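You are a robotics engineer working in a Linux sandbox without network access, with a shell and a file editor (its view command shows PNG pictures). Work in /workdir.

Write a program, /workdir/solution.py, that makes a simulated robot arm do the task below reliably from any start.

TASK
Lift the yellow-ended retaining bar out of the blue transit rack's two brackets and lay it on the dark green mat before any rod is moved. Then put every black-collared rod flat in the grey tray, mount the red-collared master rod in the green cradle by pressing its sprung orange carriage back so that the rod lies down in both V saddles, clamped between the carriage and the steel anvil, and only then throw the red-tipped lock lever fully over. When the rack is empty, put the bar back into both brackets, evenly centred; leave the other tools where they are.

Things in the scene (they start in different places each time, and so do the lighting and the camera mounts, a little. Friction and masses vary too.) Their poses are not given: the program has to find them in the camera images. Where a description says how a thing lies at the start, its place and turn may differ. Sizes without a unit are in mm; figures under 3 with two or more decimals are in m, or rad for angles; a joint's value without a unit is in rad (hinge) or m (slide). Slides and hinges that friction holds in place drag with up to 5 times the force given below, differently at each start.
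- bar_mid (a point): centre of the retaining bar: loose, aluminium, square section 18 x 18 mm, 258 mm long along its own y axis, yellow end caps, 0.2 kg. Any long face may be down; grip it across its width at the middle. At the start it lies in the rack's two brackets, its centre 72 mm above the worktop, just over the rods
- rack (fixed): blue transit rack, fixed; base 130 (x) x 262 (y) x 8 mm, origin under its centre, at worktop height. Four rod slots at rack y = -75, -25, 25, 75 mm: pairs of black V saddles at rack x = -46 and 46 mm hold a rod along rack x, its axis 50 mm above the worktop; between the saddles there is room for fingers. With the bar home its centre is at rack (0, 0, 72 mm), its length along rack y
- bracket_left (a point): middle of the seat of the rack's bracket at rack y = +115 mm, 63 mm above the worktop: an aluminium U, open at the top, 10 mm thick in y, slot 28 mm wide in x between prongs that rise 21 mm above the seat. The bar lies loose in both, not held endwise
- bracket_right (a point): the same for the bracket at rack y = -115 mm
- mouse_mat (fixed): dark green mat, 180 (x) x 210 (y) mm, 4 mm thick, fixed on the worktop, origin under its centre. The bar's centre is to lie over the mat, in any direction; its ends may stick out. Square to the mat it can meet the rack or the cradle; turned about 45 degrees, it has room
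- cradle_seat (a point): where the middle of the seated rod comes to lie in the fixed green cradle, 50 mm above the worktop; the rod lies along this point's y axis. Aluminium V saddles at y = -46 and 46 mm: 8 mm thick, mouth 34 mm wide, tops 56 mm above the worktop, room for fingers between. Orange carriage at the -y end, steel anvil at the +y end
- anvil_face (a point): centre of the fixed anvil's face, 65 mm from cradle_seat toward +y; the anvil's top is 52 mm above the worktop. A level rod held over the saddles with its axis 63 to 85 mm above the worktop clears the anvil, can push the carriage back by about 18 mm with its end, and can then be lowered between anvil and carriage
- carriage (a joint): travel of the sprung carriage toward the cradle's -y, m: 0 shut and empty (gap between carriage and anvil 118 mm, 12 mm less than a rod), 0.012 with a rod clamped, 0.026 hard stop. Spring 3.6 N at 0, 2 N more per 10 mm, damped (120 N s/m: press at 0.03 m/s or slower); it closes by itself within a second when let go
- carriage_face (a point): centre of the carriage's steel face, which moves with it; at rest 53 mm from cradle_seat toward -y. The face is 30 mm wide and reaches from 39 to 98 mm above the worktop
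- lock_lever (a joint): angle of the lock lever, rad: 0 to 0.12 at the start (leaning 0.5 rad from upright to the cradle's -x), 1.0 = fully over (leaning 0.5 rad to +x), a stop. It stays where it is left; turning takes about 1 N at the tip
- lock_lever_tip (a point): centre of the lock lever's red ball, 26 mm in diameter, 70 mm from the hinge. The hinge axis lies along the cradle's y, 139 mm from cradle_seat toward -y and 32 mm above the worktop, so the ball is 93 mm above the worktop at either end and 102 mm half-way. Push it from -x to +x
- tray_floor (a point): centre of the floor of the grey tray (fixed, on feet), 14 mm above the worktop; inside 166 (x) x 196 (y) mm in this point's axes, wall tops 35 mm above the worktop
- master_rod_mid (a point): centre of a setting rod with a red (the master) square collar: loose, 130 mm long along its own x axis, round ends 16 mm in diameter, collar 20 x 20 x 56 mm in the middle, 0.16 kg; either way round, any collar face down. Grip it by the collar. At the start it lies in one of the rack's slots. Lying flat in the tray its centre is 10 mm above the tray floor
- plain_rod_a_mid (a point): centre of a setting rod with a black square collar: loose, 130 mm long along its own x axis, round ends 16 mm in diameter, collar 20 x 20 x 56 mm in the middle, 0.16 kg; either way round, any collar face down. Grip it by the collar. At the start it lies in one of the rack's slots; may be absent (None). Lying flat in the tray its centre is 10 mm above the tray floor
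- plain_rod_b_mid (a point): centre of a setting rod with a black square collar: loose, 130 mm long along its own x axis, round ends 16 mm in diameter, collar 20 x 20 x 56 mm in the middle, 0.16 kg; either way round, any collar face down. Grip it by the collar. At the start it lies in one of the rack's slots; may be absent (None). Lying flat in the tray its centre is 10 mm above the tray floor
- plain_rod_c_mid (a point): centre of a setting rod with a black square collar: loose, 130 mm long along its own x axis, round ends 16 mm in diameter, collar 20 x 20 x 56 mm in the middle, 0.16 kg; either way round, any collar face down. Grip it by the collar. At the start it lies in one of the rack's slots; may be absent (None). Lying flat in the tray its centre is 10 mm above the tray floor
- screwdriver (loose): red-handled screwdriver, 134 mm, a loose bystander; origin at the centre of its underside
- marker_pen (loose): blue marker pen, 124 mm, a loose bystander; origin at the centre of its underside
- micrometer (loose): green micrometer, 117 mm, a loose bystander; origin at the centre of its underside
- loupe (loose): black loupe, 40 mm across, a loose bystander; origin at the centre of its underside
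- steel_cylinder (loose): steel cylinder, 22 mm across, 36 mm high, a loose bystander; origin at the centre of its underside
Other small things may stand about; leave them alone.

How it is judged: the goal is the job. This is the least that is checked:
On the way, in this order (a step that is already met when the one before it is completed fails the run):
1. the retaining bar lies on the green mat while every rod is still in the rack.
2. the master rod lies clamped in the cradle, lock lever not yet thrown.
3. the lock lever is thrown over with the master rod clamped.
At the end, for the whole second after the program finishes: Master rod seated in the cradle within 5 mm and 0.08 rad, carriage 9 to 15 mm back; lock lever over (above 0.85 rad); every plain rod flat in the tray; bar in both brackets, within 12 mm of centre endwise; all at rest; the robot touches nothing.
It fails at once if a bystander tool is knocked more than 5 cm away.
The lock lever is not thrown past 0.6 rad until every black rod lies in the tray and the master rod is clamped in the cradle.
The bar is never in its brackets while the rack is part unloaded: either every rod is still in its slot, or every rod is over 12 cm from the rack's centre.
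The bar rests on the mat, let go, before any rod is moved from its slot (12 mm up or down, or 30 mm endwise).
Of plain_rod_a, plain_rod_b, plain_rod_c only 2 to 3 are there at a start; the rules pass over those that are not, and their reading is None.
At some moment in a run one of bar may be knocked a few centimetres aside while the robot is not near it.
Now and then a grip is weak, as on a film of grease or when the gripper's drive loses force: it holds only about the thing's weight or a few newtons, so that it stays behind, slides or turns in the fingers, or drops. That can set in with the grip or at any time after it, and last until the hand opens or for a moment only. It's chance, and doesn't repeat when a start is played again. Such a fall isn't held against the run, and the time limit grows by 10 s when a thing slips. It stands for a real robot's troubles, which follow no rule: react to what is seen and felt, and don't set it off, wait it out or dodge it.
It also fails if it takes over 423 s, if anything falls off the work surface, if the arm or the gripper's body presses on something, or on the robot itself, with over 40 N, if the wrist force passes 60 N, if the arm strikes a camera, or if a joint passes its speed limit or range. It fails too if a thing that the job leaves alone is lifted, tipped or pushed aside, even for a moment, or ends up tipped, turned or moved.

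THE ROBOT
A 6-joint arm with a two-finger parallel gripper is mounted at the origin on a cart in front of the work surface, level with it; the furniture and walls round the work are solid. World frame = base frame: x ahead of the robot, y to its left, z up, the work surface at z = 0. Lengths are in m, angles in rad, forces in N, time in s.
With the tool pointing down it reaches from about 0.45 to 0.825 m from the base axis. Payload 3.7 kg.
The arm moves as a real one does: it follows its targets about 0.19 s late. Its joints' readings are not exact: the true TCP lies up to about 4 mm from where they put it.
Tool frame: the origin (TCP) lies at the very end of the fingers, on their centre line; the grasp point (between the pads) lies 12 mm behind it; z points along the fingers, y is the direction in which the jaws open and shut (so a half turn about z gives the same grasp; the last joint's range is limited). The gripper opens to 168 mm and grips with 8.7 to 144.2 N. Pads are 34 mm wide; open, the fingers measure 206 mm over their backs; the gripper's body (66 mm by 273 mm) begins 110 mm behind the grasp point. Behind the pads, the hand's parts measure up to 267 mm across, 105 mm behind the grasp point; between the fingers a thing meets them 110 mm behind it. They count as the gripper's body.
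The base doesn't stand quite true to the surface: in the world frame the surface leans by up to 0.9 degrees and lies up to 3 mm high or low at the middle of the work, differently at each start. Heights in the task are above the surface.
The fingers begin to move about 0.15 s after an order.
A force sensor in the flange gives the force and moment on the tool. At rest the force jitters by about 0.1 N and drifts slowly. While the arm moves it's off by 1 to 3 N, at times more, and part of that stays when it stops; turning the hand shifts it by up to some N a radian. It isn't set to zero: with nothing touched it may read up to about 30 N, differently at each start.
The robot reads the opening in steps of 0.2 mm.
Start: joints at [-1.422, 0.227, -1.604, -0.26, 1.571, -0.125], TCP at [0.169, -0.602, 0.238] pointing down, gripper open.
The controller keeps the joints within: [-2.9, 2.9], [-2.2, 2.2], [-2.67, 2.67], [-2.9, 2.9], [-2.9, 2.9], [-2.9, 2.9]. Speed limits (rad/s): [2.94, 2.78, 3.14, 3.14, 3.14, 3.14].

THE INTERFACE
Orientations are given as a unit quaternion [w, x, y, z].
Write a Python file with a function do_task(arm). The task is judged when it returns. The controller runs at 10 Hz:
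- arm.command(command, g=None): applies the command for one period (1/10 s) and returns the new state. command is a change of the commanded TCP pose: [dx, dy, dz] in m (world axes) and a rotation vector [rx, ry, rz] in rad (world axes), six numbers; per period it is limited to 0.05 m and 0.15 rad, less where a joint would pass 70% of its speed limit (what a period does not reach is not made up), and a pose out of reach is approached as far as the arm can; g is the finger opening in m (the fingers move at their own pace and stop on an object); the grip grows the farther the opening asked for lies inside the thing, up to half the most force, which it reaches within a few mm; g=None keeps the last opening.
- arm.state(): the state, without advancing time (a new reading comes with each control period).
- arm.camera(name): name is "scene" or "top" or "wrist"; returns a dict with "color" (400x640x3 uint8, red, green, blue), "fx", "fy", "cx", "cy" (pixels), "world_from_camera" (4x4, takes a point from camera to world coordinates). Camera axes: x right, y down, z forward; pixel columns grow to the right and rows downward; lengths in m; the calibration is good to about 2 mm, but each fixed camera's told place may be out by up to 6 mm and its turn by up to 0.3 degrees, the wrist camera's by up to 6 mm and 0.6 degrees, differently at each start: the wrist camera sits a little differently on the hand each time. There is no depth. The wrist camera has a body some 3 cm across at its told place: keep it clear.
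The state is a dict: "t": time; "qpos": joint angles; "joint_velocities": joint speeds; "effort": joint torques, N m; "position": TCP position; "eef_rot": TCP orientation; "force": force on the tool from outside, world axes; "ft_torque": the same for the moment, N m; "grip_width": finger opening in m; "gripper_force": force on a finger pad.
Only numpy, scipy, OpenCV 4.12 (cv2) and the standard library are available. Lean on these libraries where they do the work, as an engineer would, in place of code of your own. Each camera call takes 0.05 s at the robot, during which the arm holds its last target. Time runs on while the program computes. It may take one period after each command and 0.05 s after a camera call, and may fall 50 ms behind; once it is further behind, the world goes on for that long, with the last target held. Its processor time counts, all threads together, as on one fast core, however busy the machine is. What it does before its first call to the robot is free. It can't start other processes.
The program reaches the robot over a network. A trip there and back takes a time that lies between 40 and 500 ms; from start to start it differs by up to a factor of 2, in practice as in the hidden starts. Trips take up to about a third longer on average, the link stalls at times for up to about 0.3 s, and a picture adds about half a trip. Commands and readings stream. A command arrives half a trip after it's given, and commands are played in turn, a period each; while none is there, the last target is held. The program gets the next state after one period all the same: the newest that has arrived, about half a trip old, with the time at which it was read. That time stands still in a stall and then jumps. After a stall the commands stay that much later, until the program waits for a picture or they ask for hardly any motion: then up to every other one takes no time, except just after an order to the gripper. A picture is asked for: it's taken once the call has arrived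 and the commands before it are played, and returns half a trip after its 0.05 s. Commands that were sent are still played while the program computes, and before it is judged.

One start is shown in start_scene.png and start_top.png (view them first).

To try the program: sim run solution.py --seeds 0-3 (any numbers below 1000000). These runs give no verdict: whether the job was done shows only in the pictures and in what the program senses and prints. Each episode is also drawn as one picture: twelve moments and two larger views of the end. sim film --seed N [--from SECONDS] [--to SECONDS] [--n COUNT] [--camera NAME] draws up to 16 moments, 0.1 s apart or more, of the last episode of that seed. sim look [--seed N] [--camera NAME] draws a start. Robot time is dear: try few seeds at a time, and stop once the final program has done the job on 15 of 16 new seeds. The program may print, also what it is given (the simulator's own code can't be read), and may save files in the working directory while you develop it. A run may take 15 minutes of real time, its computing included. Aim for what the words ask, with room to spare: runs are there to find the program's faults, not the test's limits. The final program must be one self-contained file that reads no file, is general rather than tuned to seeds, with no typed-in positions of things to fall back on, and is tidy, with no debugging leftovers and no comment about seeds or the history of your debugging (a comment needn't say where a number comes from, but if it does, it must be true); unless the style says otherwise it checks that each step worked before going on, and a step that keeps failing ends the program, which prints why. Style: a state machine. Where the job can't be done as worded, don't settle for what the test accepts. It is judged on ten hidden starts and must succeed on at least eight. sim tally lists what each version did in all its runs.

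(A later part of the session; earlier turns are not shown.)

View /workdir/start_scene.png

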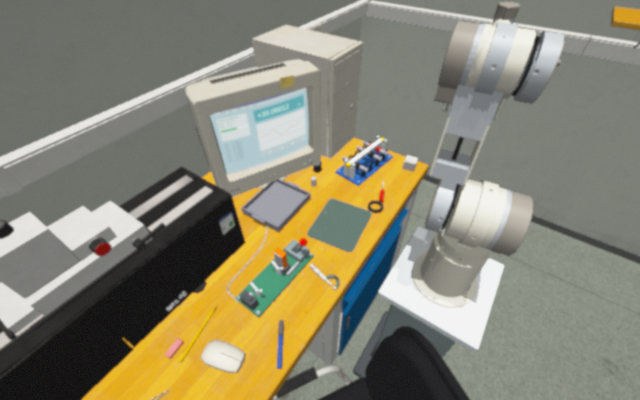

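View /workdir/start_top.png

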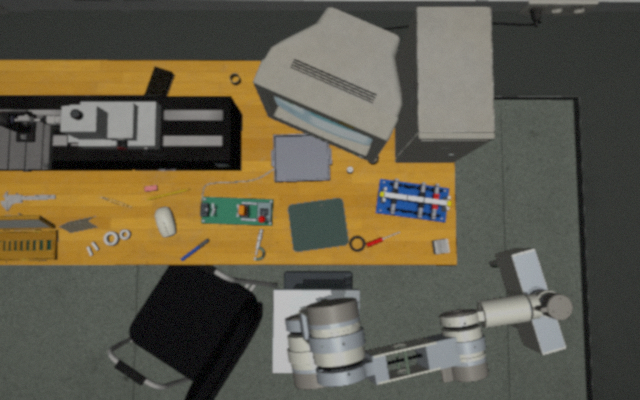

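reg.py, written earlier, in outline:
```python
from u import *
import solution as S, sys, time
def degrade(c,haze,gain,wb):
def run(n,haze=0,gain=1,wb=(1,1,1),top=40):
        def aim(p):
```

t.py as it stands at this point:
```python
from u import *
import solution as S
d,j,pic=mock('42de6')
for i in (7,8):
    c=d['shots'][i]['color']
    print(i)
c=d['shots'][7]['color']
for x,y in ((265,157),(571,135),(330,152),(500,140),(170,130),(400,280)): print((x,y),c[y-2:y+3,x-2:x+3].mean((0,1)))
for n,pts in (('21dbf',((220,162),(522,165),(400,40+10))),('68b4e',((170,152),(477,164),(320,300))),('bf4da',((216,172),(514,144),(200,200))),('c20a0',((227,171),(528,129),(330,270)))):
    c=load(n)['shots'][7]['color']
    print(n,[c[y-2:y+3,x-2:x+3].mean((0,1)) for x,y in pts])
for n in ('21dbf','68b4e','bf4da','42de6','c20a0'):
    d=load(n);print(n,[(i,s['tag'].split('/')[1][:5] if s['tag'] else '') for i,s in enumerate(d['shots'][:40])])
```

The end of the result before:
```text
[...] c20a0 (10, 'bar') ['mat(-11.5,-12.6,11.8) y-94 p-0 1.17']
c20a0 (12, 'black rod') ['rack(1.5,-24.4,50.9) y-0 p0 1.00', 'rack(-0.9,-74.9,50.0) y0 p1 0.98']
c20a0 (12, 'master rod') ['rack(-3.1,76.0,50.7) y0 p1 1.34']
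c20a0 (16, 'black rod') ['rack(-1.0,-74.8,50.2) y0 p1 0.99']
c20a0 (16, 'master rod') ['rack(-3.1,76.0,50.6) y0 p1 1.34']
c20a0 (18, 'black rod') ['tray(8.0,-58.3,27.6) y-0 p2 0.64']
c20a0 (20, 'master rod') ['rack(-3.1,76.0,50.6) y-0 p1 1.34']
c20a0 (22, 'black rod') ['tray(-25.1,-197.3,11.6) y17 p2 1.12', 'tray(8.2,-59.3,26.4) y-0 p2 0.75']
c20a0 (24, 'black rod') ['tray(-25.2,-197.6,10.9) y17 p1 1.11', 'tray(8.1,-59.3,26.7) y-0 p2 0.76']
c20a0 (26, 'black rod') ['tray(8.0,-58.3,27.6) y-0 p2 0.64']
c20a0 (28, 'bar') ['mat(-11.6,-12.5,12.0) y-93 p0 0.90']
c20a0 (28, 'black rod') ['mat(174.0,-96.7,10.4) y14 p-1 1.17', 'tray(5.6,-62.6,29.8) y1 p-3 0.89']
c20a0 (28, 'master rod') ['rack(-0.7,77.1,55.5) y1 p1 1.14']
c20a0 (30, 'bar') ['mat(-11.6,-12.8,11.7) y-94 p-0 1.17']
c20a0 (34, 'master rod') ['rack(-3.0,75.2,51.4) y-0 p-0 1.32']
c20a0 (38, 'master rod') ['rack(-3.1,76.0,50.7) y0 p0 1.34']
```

```bash
cd /workdir; for n in 21dbf 68b4e bf4da 42de6 c20a0; do OMP_NUM_THREADS=1 python reg.py $n "[(.1,1,(1,1,1)),(0,.6,(1,1,1)),(0,1.4,(1,1,1)),(0,1,(1.12,1,.88)),(0,1,(.88,1,1.12))]" > o_$n.txt 2>&1 & done; wait; cat o_*.txt | grep '^   '
```

```text
    42de6 (0.1, 1, (1, 1, 1)) (7, 'black rod') LOST rack(-2.6,25.2,52.7) y-0 p1 1.01
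    42de6 (0.1, 1, (1, 1, 1)) (9, 'black rod') LOST rack(-2.7,25.2,52.5) y-0 p1 1.02
    42de6 (0.1, 1, (1, 1, 1)) (11, 'black rod') LOST rack(1.6,-24.3,53.3) y-1 p-2 0.76
    42de6 (0.1, 1, (1, 1, 1)) (21, 'master rod') LOST seat(-30.5,-142.4,75.8) y76 p32 0.96
    42de6 (0.1, 1, (1, 1, 1)) (23, 'black rod') LOST rack(-2.7,25.2,52.5) y-0 p1 1.02
    42de6 (0.1, 1, (1, 1, 1)) (25, 'black rod') LOST rack(-2.7,25.2,52.7) y-0 p1 1.02
    42de6 (0.1, 1, (1, 1, 1)) (27, 'black rod') LOST rack(1.6,-24.0,54.0) y-1 p-2 0.76
    42de6 (0.1, 1, (1, 1, 1)) (37, 'master rod') moved 9.6 seat(-30.5,-142.3,76.0) y75 p32 0.96
    42de6 (0, 0.6, (1, 1, 1)) (7, 'black rod') NEW rack(-3.0,75.3,53.2) y-0 p0 1.02
    42de6 (0, 0.6, (1, 1, 1)) (9, 'black rod') NEW rack(-3.2,75.3,53.0) y-0 p-0 1.02
    42de6 (0, 0.6, (1, 1, 1)) (11, 'black rod') LOST rack(1.6,-24.3,53.3) y-1 p-2 0.76
    42de6 (0, 0.6, (1, 1, 1)) (21, 'master rod') moved 5.6 seat(-30.5,-142.4,75.8) y76 p32 0.96
    42de6 (0, 0.6, (1, 1, 1)) (23, 'black rod') NEW rack(-3.3,75.3,52.9) y-0 p0 1.02
    42de6 (0, 0.6, (1, 1, 1)) (25, 'black rod') NEW rack(-3.2,75.3,53.1) y0 p-0 1.02
    42de6 (0, 0.6, (1, 1, 1)) (27, 'black rod') LOST rack(1.6,-24.0,54.0) y-1 p-2 0.76
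    42de6 (0, 0.6, (1, 1, 1)) (37, 'master rod') moved 5.3 seat(-30.5,-142.3,76.0) y75 p32 0.96
    42de6 (0, 1.4, (1, 1, 1)) (7, 'black rod') LOST rack(-2.6,25.2,52.7) y-0 p1 1.01
    42de6 (0, 1.4, (1, 1, 1)) (9, 'black rod') LOST rack(-2.7,25.2,52.5) y-0 p1 1.02
    42de6 (0, 1.4, (1, 1, 1)) (11, 'black rod') LOST rack(1.6,-24.3,53.3) y-1 p-2 0.76
    42de6 (0, 1.4, (1, 1, 1)) (23, 'black rod') LOST rack(-2.7,25.2,52.5) y-0 p1 1.02
    42de6 (0, 1.4, (1, 1, 1)) (25, 'black rod') LOST rack(-2.7,25.2,52.7) y-0 p1 1.02
    42de6 (0, 1.4, (1, 1, 1)) (27, 'black rod') LOST rack(1.6,-24.0,54.0) y-1 p-2 0.76
    42de6 (0, 1, (1.12, 1, 0.88)) (7, 'black rod') LOST rack(-2.6,25.2,52.7) y-0 p1 1.01
    42de6 (0, 1, (1.12, 1, 0.88)) (11, 'black rod') LOST rack(1.6,-24.3,53.3) y-1 p-2 0.76
    42de6 (0, 1, (1.12, 1, 0.88)) (21, 'master rod') LOST seat(-30.5,-142.4,75.8) y76 p32 0.96
    42de6 (0, 1, (1.12, 1, 0.88)) (23, 'black rod') LOST rack(-2.7,25.2,52.5) y-0 p1 1.02
    42de6 (0, 1, (1.12, 1, 0.88)) (25, 'black rod') LOST rack(-2.7,25.2,52.7) y-0 p1 1.02
    42de6 (0, 1, (1.12, 1, 0.88)) (27, 'black rod') LOST rack(1.6,-24.0,54.0) y-1 p-2 0.76
    42de6 (0, 1, (1.12, 1, 0.88)) (37, 'master rod') LOST seat(-30.5,-142.3,76.0) y75 p32 0.96
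    42de6 (0, 1, (0.88, 1, 1.12)) (21, 'master rod') LOST seat(-30.5,-142.4,75.8) y76 p32 0.96
    42de6 (0, 1, (0.88, 1, 1.12)) (37, 'master rod') LOST seat(-30.5,-142.3,76.0) y75 p32 0.96
    68b4e (0.1, 1, (1, 1, 1)) (25, 'master rod') NEW seat(-24.5,-141.8,80.9) y-100 p-29 0.95
    bf4da (0.1, 1, (1, 1, 1)) (26, 'master rod') moved 9.1 seat(-29.0,-143.7,74.4) y77 p30 0.94
    bf4da (0, 0.6, (1, 1, 1)) (7, 'black rod') LOST rack(-0.2,75.9,50.9) y0 p-0 0.99
    bf4da (0, 0.6, (1, 1, 1)) (26, 'master rod') LOST seat(-29.0,-143.7,74.4) y77 p30 0.94
    bf4da (0, 1.4, (1, 1, 1)) (26, 'master rod') moved 11.0 seat(-29.0,-143.7,74.4) y77 p30 0.94
    bf4da (0, 1, (1.12, 1, 0.88)) (26, 'master rod') LOST seat(-29.0,-143.7,74.4) y77 p30 0.94
    bf4da (0, 1, (0.88, 1, 1.12)) (26, 'master rod') LOST seat(-29.0,-143.7,74.4) y77 p30 0.94
    c20a0 (0.1, 1, (1, 1, 1)) (7, 'black rod') LOST rack(1.4,-24.5,52.1) y-0 p0 0.81
    c20a0 (0.1, 1, (1, 1, 1)) (7, 'black rod') LOST rack(-1.2,-74.6,52.3) y0 p0 0.76
    c20a0 (0.1, 1, (1, 1, 1)) (22, 'black rod') LOST tray(-25.1,-197.3,11.6) y17 p2 1.12
    c20a0 (0.1, 1, (1, 1, 1)) (24, 'black rod') LOST tray(-25.2,-197.6,10.9) y17 p1 1.11
    c20a0 (0.1, 1, (1, 1, 1)) (36, 'master rod') NEW seat(-30.9,-146.3,79.6) y-103 p-21 0.76
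    c20a0 (0, 0.6, (1, 1, 1)) (28, 'black rod') LOST tray(5.6,-62.6,29.8) y1 p-3 0.89
    c20a0 (0, 1.4, (1, 1, 1)) (32, 'black rod') NEW seat(-190.4,-77.2,59.6) y18 p-3 0.40
    c20a0 (0, 1, (1.12, 1, 0.88)) (28, 'bar') LOST mat(-11.6,-12.5,12.0) y-93 p0 0.90
    c20a0 (0, 1, (1.12, 1, 0.88)) (36, 'master rod') NEW seat(-31.7,-149.9,73.6) y-103 p-20 0.77
    c20a0 (0, 1, (0.88, 1, 1.12)) (34, 'bar') NEW mat(-11.2,-13.3,12.9) y-94 p0 1.14
```

```bash
cd /workdir; cat > t.py <<'E'
from reg import *
def crit(m,pose):
    strips=m.strips(pose);c=(strips*m.weights)[...,0].sum(axis=(1,2));o=[c.min(),c.mean()]
    for half in (m.along<0,m.along>0):
        col,st=(strips[:,half&(m.weights[...,p]>0)].mean(axis=(0,1)) for p in (0,1));o+=[col[0]-st[0],st[1]]
    return np.round(o,2)
old=S.Matcher.is_there
L=[]
def it(m,pose):
    r=old(m,pose)
    if m.kind is S.PLAIN and m.score(pose)>.35: L.append((r,pose,m.score(pose),crit(m,pose)))
    return r
S.Matcher.is_there=it
j,o=run(sys.argv[1])
seen=set()
for r,T,s,c in L:
    k=(r,*np.round(T[:2,3]/.02),round(s,1))
    if k not in seen: seen.add(k);print(sys.argv[1],r,desc(j,T),f'{s:.2f}',c)
E
for n in 21dbf 68b4e bf4da 42de6 c20a0; do OMP_NUM_THREADS=1 python t.py $n > o_$n.txt 2>&1 & done; wait; cat o_*.txt | sort -k2,2 -s
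```

```text
21dbf False rack(-50.5,80.2,9.1) y-83 p5 0.59 [0.45 0.49 0.37 0.09 0.24 0.44]
21dbf False rack(49.1,79.9,11.6) y80 p-6 0.57 [0.47 0.47 0.29 0.45 0.36 0.08]
21dbf False rack(115.1,72.8,23.0) y-91 p-0 0.54 [0.34 0.42 0.27 0.37 0.25 0.59]
21dbf False rack(106.8,68.3,51.4) y-93 p4 0.54 [0.31 0.38 0.18 0.43 0.21 0.62]
21dbf False mat(-80.3,-133.7,-20.1) y-74 p-3 0.56 [0.54 0.54 0.52 0.17 0.64 0.  ]
21dbf False mat(-122.0,-146.5,-18.9) y-73 p-0 0.36 [0.16 0.34 0.58 0.   0.45 0.25]
21dbf False rack(-2.7,25.4,49.4) y-0 p0 0.48 [ 0.01  0.01 -0.09  0.86 -0.03  0.88]
21dbf False rack(-51.5,-24.9,21.3) y81 p-5 0.41 [0.2  0.24 0.1  0.44 0.07 0.46]
21dbf False tray(32.5,100.3,14.9) y-11 p-5 0.41 [0.2  0.26 0.15 0.74 0.07 0.69]
21dbf False tray(-31.9,100.8,13.7) y10 p7 0.42 [0.22 0.27 0.08 0.63 0.2  0.76]
21dbf False tray(-81.1,-39.2,25.9) y-90 p-0 0.38 [ 0.2   0.29 -0.02  0.57  0.04  0.61]
21dbf False tray(57.8,98.8,23.7) y-10 p-1 0.35 [0.21 0.27 0.14 0.79 0.3  0.11]
21dbf False tray(-68.7,2.5,73.9) y-91 p-2 0.38 [0.19 0.28 0.18 0.74 0.04 0.63]
21dbf False rack(50.0,-26.5,17.1) y81 p-2 0.60 [0.44 0.45 0.23 0.44 0.22 0.46]
21dbf False rack(-48.7,-26.9,16.3) y85 p-1 0.56 [0.39 0.43 0.08 0.46 0.19 0.45]
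21dbf False tray(-77.7,-34.3,39.9) y-91 p0 0.37 [ 0.19  0.28 -0.02  0.63  0.03  0.64]
21dbf False rack(50.0,-26.5,12.1) y-81 p-5 0.54 [0.46 0.47 0.26 0.44 0.09 0.02]
21dbf False rack(59.0,-86.1,-48.7) y-89 p0 0.57 [ 0.46  0.56 -0.07  0.    0.39  0.07]
21dbf False rack(-50.0,-26.4,12.2) y83 p3 0.52 [0.39 0.44 0.02 0.   0.21 0.44]
21dbf False rack(-56.7,-86.4,-47.6) y88 p1 0.54 [ 0.5   0.52  0.38  0.07 -0.11  0.  ]
21dbf False seat(-112.3,51.0,-8.9) y-43 p12 0.37 [0.23 0.37 0.17 0.16 0.32 0.  ]
21dbf False seat(-112.2,51.3,-6.2) y-45 p11 0.37 [0.24 0.37 0.16 0.15 0.32 0.  ]
21dbf False mat(-77.2,-131.2,-14.5) y-71 p2 0.54 [0.52 0.53 0.47 0.16 0.6  0.  ]
21dbf False mat(-117.5,-142.3,-10.1) y-77 p3 0.51 [0.49 0.52 0.59 0.   0.43 0.1 ]
21dbf False rack(58.0,83.5,-54.1) y88 p-3 0.57 [ 0.5   0.54 -0.13  0.    0.41  0.1 ]
21dbf False rack(51.7,-83.7,-3.2) y-84 p-2 0.52 [0.45 0.5  0.02 0.   0.37 0.08]
21dbf False rack(-57.4,-86.9,-62.7) y88 p3 0.54 [ 0.49  0.52  0.37  0.09 -0.12  0.  ]
21dbf False rack(61.9,46.6,-78.5) y88 p0 0.52 [ 0.4   0.53  0.15  0.   -0.13  0.  ]
42de6 False rack(-3.0,75.4,51.8) y-0 p1 1.02 [0.55 0.56 0.73 0.85 0.22 0.89]
42de6 False rack(33.6,-11.3,54.1) y56 p-1 0.51 [0.31 0.35 0.42 0.78 0.29 0.37]
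42de6 False rack(32.7,-36.6,57.5) y-56 p0 0.49 [0.28 0.33 0.34 0.75 0.3  0.41]
42de6 False rack(-30.1,-20.6,43.2) y-24 p3 0.47 [0.4  0.44 0.34 0.01 0.61 0.55]
42de6 False rack(34.4,11.5,54.7) y-54 p1 0.48 [0.29 0.3  0.25 0.77 0.32 0.44]
42de6 False rack(-3.6,75.9,53.9) y-0 p-0 0.80 [0.34 0.37 0.5  0.85 0.1  0.86]
42de6 False rack(-3.3,25.7,53.3) y-1 p-1 0.79 [0.35 0.37 0.54 0.85 0.1  0.84]
42de6 False rack(38.1,-14.8,41.8) y56 p-3 0.66 [0.47 0.5  0.48 0.86 0.49 0.36]
42de6 False rack(37.9,37.2,42.4) y56 p-0 0.52 [0.33 0.36 0.27 0.85 0.4  0.35]
42de6 False rack(44.4,78.4,14.0) y47 p0 0.41 [0.28 0.31 0.21 0.79 0.37 0.01]
42de6 False rack(-1.3,76.0,51.5) y-0 p-0 0.71 [0.27 0.29 0.42 0.87 0.21 0.88]
42de6 False rack(-37.1,77.2,26.8) y-38 p1 0.52 [0.35 0.43 0.41 0.   0.44 0.72]
42de6 False rack(-0.9,25.3,49.7) y-1 p-0 0.52 [0.11 0.21 0.08 0.74 0.28 0.89]
42de6 False rack(15.7,23.9,22.5) y72 p11 0.49 [0.31 0.34 0.33 0.86 0.18 0.49]
42de6 False rack(34.6,81.6,34.0) y36 p15 0.43 [0.33 0.35 0.4  0.74 0.28 0.02]
42de6 False rack(-35.0,39.0,45.4) y-46 p4 0.41 [0.21 0.28 0.42 0.41 0.38 0.87]
42de6 False mat(-74.4,-132.3,-12.0) y-78 p-3 0.43 [0.32 0.33 0.33 0.92 0.36 0.  ]
42de6 False mat(-147.7,41.2,18.7) y-98 p0 0.40 [ 0.19  0.21  0.17  0.84 -0.01  0.86]
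42de6 False mat(-142.1,4.3,44.2) y-97 p1 0.36 [0.19 0.21 0.   0.74 0.2  0.92]
42de6 False tray(-31.6,-104.4,11.1) y-7 p3 0.43 [0.2  0.24 0.06 0.81 0.11 0.82]
42de6 False tray(-83.9,-41.1,16.9) y-90 p1 0.43 [ 0.22  0.23 -0.09  0.88 -0.02  0.88]
42de6 False tray(25.6,102.8,22.8) y-8 p2 0.40 [0.2  0.2  0.13 0.66 0.08 0.88]
42de6 False tray(-74.1,30.8,59.1) y-91 p-2 0.40 [0.23 0.24 0.01 0.77 0.06 0.91]
42de6 False tray(-29.0,103.3,16.0) y8 p3 0.37 [0.17 0.22 0.04 0.77 0.14 0.66]
42de6 False tray(-86.1,-4.6,5.0) y-90 p0 0.38 [ 0.21  0.23 -0.07  0.84 -0.04  0.92]
42de6 False seat(1.3,-74.8,4.3) y-10 p12 0.40 [0.29 0.37 0.51 0.25 0.34 0.26]
42de6 False seat(-135.7,-117.7,43.1) y-87 p-4 0.36 [0.09 0.27 0.06 0.49 0.31 0.54]
42de6 False mat(-122.5,160.2,40.3) y-100 p-5 0.35 [ 0.16  0.17  0.09  0.89 -0.01  0.89]
42de6 False seat(-143.9,-8.4,45.8) y-82 p3 0.42 [ 0.32  0.35 -0.03  0.08  0.23  0.48]
42de6 False seat(-166.4,-57.3,-25.8) y-82 p-0 0.37 [ 0.18  0.28 -0.1   0.13  0.27  0.76]
42de6 False tray(-81.6,-0.4,25.8) y-91 p-1 0.38 [ 0.21  0.23 -0.05  0.84 -0.04  0.92]
42de6 False seat(-133.4,-118.2,49.2) y-87 p-4 0.36 [0.08 0.27 0.07 0.49 0.3  0.54]
42de6 False seat(-144.6,-8.5,44.2) y-83 p2 0.42 [ 0.33  0.36 -0.03  0.08  0.22  0.48]
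68b4e False rack(50.2,26.5,15.1) y-82 p0 0.58 [0.42 0.44 0.17 0.44 0.19 0.45]
68b4e False rack(-50.2,27.0,14.7) y-83 p-3 0.57 [0.42 0.43 0.16 0.43 0.2  0.44]
68b4e False rack(112.6,152.1,-3.3) y-74 p32 0.69 [0.59 0.69 0.67 0.   0.75 0.  ]
68b4e False rack(27.6,83.1,39.7) y42 p-11 0.50 [0.39 0.41 0.63 0.67 0.22 0.05]
68b4e False mat(-87.7,-138.2,-41.9) y-74 p0 0.42 [0.35 0.41 0.32 0.23 0.55 0.02]
68b4e False mat(-116.6,-151.3,-13.9) y-56 p2 0.40 [0.26 0.39 0.63 0.   0.57 0.18]
68b4e False rack(2.7,-75.5,47.7) y0 p1 0.48 [ 0.    0.01 -0.04  0.87 -0.03  0.86]
68b4e False rack(115.5,170.9,-39.6) y78 p-20 0.57 [0.49 0.58 0.67 0.   0.36 0.12]
68b4e False tray(-30.1,103.6,10.7) y9 p7 0.41 [0.16 0.25 0.02 0.73 0.14 0.69]
68b4e False tray(31.2,102.2,13.8) y-11 p-6 0.41 [0.16 0.25 0.16 0.69 0.   0.7 ]
68b4e False tray(32.1,-104.5,9.7) y9 p-7 0.40 [ 0.16  0.23  0.14  0.7  -0.02  0.69]
68b4e False tray(-30.7,-103.2,11.7) y-11 p5 0.39 [0.15 0.22 0.   0.73 0.14 0.67]
68b4e False seat(28.2,-141.8,5.5) y-90 p-6 0.39 [0.29 0.3  0.27 0.66 0.59 0.  ]
68b4e False rack(57.7,19.1,-32.9) y-82 p3 0.58 [0.52 0.53 0.29 0.01 0.17 0.47]
68b4e False rack(-50.0,26.7,11.6) y-83 p2 0.52 [0.43 0.44 0.01 0.01 0.2  0.44]
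68b4e False rack(58.8,85.1,-48.4) y88 p-3 0.58 [ 0.51  0.56 -0.12  0.02  0.42  0.07]
68b4e False rack(-58.1,86.6,-59.5) y-89 p-2 0.57 [ 0.45  0.54  0.35  0.09 -0.09  0.01]
68b4e False tray(30.9,102.2,13.5) y-11 p-6 0.41 [0.16 0.25 0.15 0.69 0.   0.71]
68b4e False rack(49.7,-28.2,11.2) y86 p-4 0.54 [ 0.46  0.46  0.12  0.45 -0.06  0.02]
68b4e False rack(-58.4,-45.7,-49.6) y82 p-6 0.56 [0.41 0.52 0.21 0.45 0.27 0.  ]
68b4e False rack(58.0,41.5,-38.8) y87 p-2 0.53 [ 0.41  0.53  0.16  0.02 -0.15  0.01]
68b4e False rack(-55.9,41.6,-39.3) y-84 p1 0.50 [ 0.42  0.5  -0.05  0.    0.21  0.01]
68b4e False seat(-150.9,-75.0,3.1) y-16 p2 0.43 [0.25 0.26 0.21 0.68 0.15 0.7 ]
68b4e False tray(-88.7,85.0,32.7) y96 p-9 0.43 [0.26 0.3  0.13 0.75 0.31 0.  ]
68b4e False seat(16.3,-90.2,23.0) y-74 p8 0.41 [0.1  0.19 0.34 0.69 0.16 0.87]
68b4e False seat(-17.6,-90.0,18.6) y76 p-5 0.40 [0.06 0.17 0.04 0.87 0.35 0.69]
68b4e False seat(-19.8,85.3,1.0) y-69 p12 0.35 [0.18 0.25 0.16 0.   0.37 0.76]
68b4e False tray(-79.5,74.0,1.7) y97 p-5 0.45 [0.29 0.32 0.16 0.75 0.35 0.01]
68b4e False rack(114.6,-104.5,37.1) y-86 p0 0.48 [ 0.22  0.32 -0.01  0.63  0.23  0.9 ]
68b4e False rack(109.0,12.6,36.4) y-88 p1 0.51 [ 0.23  0.32  0.01  0.58 -0.01  0.63]
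68b4e False rack(-49.0,-80.0,15.6) y80 p16 0.51 [0.45 0.49 0.33 0.09 0.2  0.  ]
bf4da False rack(49.8,26.2,15.4) y-82 p-2 0.59 [0.41 0.44 0.17 0.44 0.16 0.46]
bf4da False rack(-48.8,27.4,14.1) y-87 p1 0.56 [0.41 0.43 0.02 0.44 0.09 0.44]
bf4da False rack(-31.0,83.9,40.8) y-36 p4 0.50 [0.39 0.41 0.2  0.22 0.64 0.62]
bf4da False rack(28.1,84.0,35.3) y43 p-12 0.51 [0.38 0.41 0.64 0.7  0.21 0.06]
bf4da False mat(-78.1,-123.3,-2.9) y-45 p0 0.35 [0.37 0.37 0.48 0.   0.46 0.  ]
bf4da False rack(-0.6,-75.4,48.6) y0 p1 0.47 [ 0.01  0.01 -0.07  0.86 -0.04  0.86]
bf4da False rack(-51.1,-79.2,17.9) y83 p2 0.38 [0.27 0.28 0.22 0.07 0.05 0.45]
bf4da False tray(-59.8,-98.6,22.1) y-11 p3 0.42 [0.23 0.23 0.36 0.8  0.18 0.74]
bf4da False tray(-29.5,-103.3,10.0) y-9 p8 0.38 [0.16 0.23 0.   0.8  0.15 0.73]
bf4da False tray(33.5,-100.5,18.1) y11 p-2 0.38 [0.2  0.26 0.17 0.75 0.03 0.93]
bf4da False rack(56.1,19.1,-24.9) y-84 p4 0.56 [0.49 0.49 0.2  0.   0.13 0.49]
bf4da False rack(50.9,82.7,6.6) y83 p-6 0.52 [0.48 0.5  0.08 0.01 0.35 0.07]
bf4da False rack(-50.1,26.8,12.2) y-86 p4 0.51 [ 0.42  0.44 -0.08  0.    0.13  0.44]
bf4da False rack(-49.2,81.1,17.4) y-81 p14 0.51 [0.48 0.49 0.33 0.07 0.14 0.  ]
bf4da False rack(50.0,-27.8,11.9) y82 p-7 0.53 [0.43 0.46 0.19 0.44 0.09 0.02]
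bf4da False rack(-50.1,-28.1,11.0) y-83 p5 0.52 [0.42 0.44 0.04 0.01 0.15 0.45]
bf4da False rack(51.2,28.7,5.3) y83 p-2 0.47 [ 0.43  0.47 -0.    0.01  0.01  0.01]
bf4da False rack(51.2,3.5,-0.7) y-94 p4 0.55 [0.45 0.46 0.09 0.   0.15 0.48]
bf4da False rack(-49.9,14.0,15.0) y83 p3 0.52 [0.39 0.44 0.07 0.49 0.18 0.  ]
bf4da False rack(-51.3,73.4,5.0) y-86 p-1 0.51 [ 0.44  0.48  0.42  0.08 -0.11  0.  ]
bf4da False rack(55.2,-102.4,-29.8) y-89 p3 0.62 [0.52 0.55 0.32 0.5  0.31 0.02]
bf4da False rack(3.5,-26.5,47.2) y0 p1 0.47 [-0.01  0.   -0.06  0.86 -0.05  0.87]
bf4da False seat(-101.7,83.6,9.6) y-53 p4 0.36 [0.26 0.31 0.21 0.48 0.38 0.  ]
bf4da False rack(51.5,-82.7,-1.7) y-85 p-2 0.50 [ 0.42  0.48 -0.    0.    0.35  0.09]
bf4da False rack(-48.8,-79.7,15.3) y81 p16 0.52 [0.46 0.49 0.33 0.09 0.16 0.  ]
bf4da False rack(57.7,-21.4,-47.5) y87 p-2 0.50 [ 0.41  0.5   0.06  0.   -0.09  0.  ]
c20a0 False rack(-49.8,26.6,15.1) y-96 p1 0.57 [0.38 0.4  0.16 0.46 0.14 0.52]
c20a0 False rack(49.4,26.5,16.2) y-90 p0 0.55 [0.32 0.38 0.08 0.58 0.1  0.62]
c20a0 False rack(-3.0,76.2,48.1) y0 p0 0.47 [ 0.    0.   -0.03  0.88 -0.03  0.89]
c20a0 False rack(28.5,-33.9,62.5) y-54 p1 0.43 [0.24 0.27 0.41 0.77 0.19 0.42]
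c20a0 False mat(-76.3,-133.2,-18.4) y-77 p-3 0.40 [0.31 0.31 0.33 0.9  0.34 0.  ]
c20a0 False tray(-80.9,-40.6,15.4) y-90 p2 0.37 [ 0.1   0.13 -0.03  0.84 -0.03  0.91]
c20a0 False mat(-91.0,-114.3,-4.4) y22 p10 0.36 [0.27 0.29 0.18 0.41 0.32 0.84]
c20a0 False tray(-87.9,72.6,11.5) y-76 p-1 0.36 [0.16 0.18 0.24 0.87 0.1  0.91]
c20a0 False rack(88.0,86.3,36.1) y11 p-9 0.44 [0.13 0.24 0.03 0.88 0.42 0.07]
c20a0 False tray(85.5,42.5,12.8) y-89 p-1 0.41 [ 0.16  0.21 -0.03  0.84 -0.03  0.92]
c20a0 False tray(86.4,-43.6,10.4) y-90 p1 0.39 [ 0.17  0.21 -0.04  0.91 -0.03  0.86]
c20a0 False tray(32.1,-103.6,14.5) y4 p-5 0.40 [ 0.16  0.2   0.05  0.95 -0.02  0.83]
c20a0 False tray(-30.1,-104.2,10.2) y-5 p7 0.39 [ 0.16  0.2  -0.    0.91  0.05  0.92]
c20a0 False tray(90.8,8.1,-6.5) y-90 p1 0.37 [ 0.17  0.22 -0.04  0.88 -0.04  0.91]
c20a0 False tray(-0.6,-98.0,24.6) y0 p2 0.37 [ 0.18  0.21 -0.03  0.95 -0.04  0.93]
c20a0 False rack(-49.2,28.5,10.5) y-93 p-5 0.54 [ 0.41  0.43  0.13  0.46 -0.08  0.15]
c20a0 False rack(-48.0,-40.8,29.5) y-92 p3 0.51 [0.38 0.42 0.02 0.08 0.2  0.55]
c20a0 False rack(49.9,-28.0,13.5) y-90 p2 0.49 [ 0.3   0.33 -0.07  0.3   0.06  0.64]
c20a0 False tray(85.6,42.8,12.6) y-90 p-1 0.40 [ 0.16  0.2  -0.02  0.84 -0.03  0.92]
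c20a0 False rack(-55.5,-39.7,-32.4) y-91 p-2 0.53 [ 0.35  0.47  0.07  0.09 -0.13  0.22]
c20a0 False rack(-55.7,-82.9,-33.5) y-93 p-4 0.53 [ 0.44  0.45 -0.1   0.18  0.33  0.15]
c20a0 False rack(-50.9,-56.5,5.6) y-92 p-7 0.48 [ 0.35  0.4  -0.06  0.13  0.14  0.21]
c20a0 False tray(-60.9,90.0,38.3) y16 p-3 0.40 [0.21 0.24 0.1  0.88 0.2  0.75]
c20a0 False rack(124.7,115.6,2.8) y11 p5 0.41 [0.27 0.36 0.57 0.01 0.01 0.42]
c20a0 False mat(-68.3,-143.5,-0.7) y32 p-4 0.41 [0.15 0.28 0.31 0.97 0.23 0.57]
c20a0 False seat(-157.4,-82.4,0.7) y-4 p8 0.39 [ 0.26  0.27 -0.15  0.24  0.17  0.69]
c20a0 False tray(48.2,-249.5,-958.9) y-90 p-2 0.47 [ 0.26  0.3  -0.03  0.86 -0.04  0.85]
c20a0 False mat(-112.0,-120.3,-9.9) y53 p-0 0.54 [0.51 0.51 0.58 0.   0.49 0.45]
c20a0 False rack(-2.7,74.4,47.6) y-0 p-0 0.43 [-0.02 -0.02 -0.04  0.89 -0.05  0.89]
c20a0 False tray(-68.7,103.1,19.2) y-12 p-3 0.38 [0.22 0.28 0.15 0.92 0.22 0.17]
c20a0 False rack(-53.6,-62.9,-16.6) y-92 p-3 0.48 [ 0.34  0.4  -0.1   0.15  0.15  0.22]
21dbf True rack(-1.1,-75.2,51.2) y-0 p-0 1.00 [0.52 0.53 0.43 0.86 0.52 0.87]
21dbf True rack(0.4,-24.8,51.9) y0 p0 1.00 [0.52 0.53 0.38 0.85 0.56 0.87]
21dbf True rack(-1.2,-75.4,50.9) y-0 p0 1.23 [0.69 0.76 0.68 0.87 0.76 0.89]
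21dbf True rack(0.4,-24.9,51.4) y0 p0 1.14 [0.61 0.67 0.59 0.87 0.66 0.87]
21dbf True tray(-8.1,58.8,29.1) y1 p-2 0.86 [0.76 0.77 0.69 0.94 0.83 0.98]
21dbf True tray(-8.1,4.6,26.2) y0 p-1 0.95 [0.84 0.85 0.72 0.95 0.85 0.98]
42de6 True rack(-2.6,25.2,52.7) y-0 p1 1.01 [0.53 0.55 0.72 0.84 0.26 0.88]
42de6 True rack(2.6,-24.9,53.4) y0 p1 0.95 [0.48 0.5  0.48 0.85 0.39 0.88]
42de6 True rack(2.6,-24.9,53.4) y0 p1 0.97 [0.49 0.51 0.5  0.85 0.39 0.88]
42de6 True rack(1.6,-24.3,53.3) y-1 p-2 0.76 [0.33 0.36 0.57 0.86 0.25 0.74]
68b4e True rack(-2.2,-24.7,51.8) y0 p0 0.97 [0.49 0.51 0.54 0.86 0.43 0.86]
68b4e True rack(-0.2,75.4,52.4) y0 p-0 1.00 [0.52 0.53 0.48 0.85 0.54 0.86]
68b4e True rack(-0.2,75.7,50.5) y0 p-1 1.16 [0.64 0.69 0.69 0.86 0.67 0.88]
68b4e True rack(-2.3,-24.8,51.0) y0 p0 1.09 [0.55 0.62 0.61 0.87 0.58 0.87]
68b4e True tray(-8.7,53.6,28.4) y1 p-5 0.96 [0.87 0.89 0.83 0.98 0.84 0.97]
68b4e True tray(-9.1,2.2,28.4) y-0 p-5 0.98 [0.9  0.9  0.84 0.98 0.85 0.98]
bf4da True rack(-0.2,75.9,50.9) y0 p-0 0.99 [0.52 0.53 0.38 0.84 0.5  0.87]
bf4da True rack(-3.7,-24.6,52.4) y-0 p0 0.95 [0.49 0.49 0.44 0.83 0.36 0.86]
bf4da True rack(-0.2,75.9,50.2) y-0 p0 1.21 [0.67 0.74 0.64 0.85 0.71 0.88]
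bf4da True tray(-7.6,55.3,25.6) y1 p-4 0.87 [0.78 0.81 0.67 0.96 0.85 0.99]
bf4da True tray(-16.2,-59.7,30.6) y-3 p-5 0.82 [0.74 0.74 0.62 0.93 0.78 0.99]
c20a0 True rack(1.4,-24.5,52.1) y-0 p0 0.81 [0.38 0.39 0.38 0.88 0.4  0.89]
c20a0 True rack(-1.2,-74.6,52.3) y0 p0 0.76 [0.35 0.36 0.44 0.88 0.31 0.88]
c20a0 True rack(1.5,-24.4,50.9) y-0 p0 1.00 [0.58 0.58 0.58 0.88 0.54 0.89]
c20a0 True rack(-0.9,-74.9,50.0) y0 p1 0.98 [0.54 0.57 0.58 0.89 0.55 0.89]
c20a0 True tray(8.0,-58.3,27.6) y-0 p2 0.64 [0.58 0.61 0.61 1.   0.6  1.  ]
c20a0 True tray(-25.1,-197.3,11.6) y17 p2 1.12 [0.66 0.68 0.68 0.86 0.64 0.85]
c20a0 True tray(8.2,-59.3,26.4) y-0 p2 0.75 [0.63 0.71 0.72 1.   0.67 1.  ]
c20a0 True tray(8.1,-59.3,26.7) y-0 p2 0.76 [0.64 0.72 0.72 0.99 0.68 1.  ]
c20a0 True mat(174.0,-96.7,10.4) y14 p-1 1.17 [0.66 0.7  0.66 0.88 0.66 0.86]
c20a0 True tray(5.6,-62.6,29.8) y1 p-3 0.89 [0.79 0.82 0.84 0.98 0.88 0.53]
```

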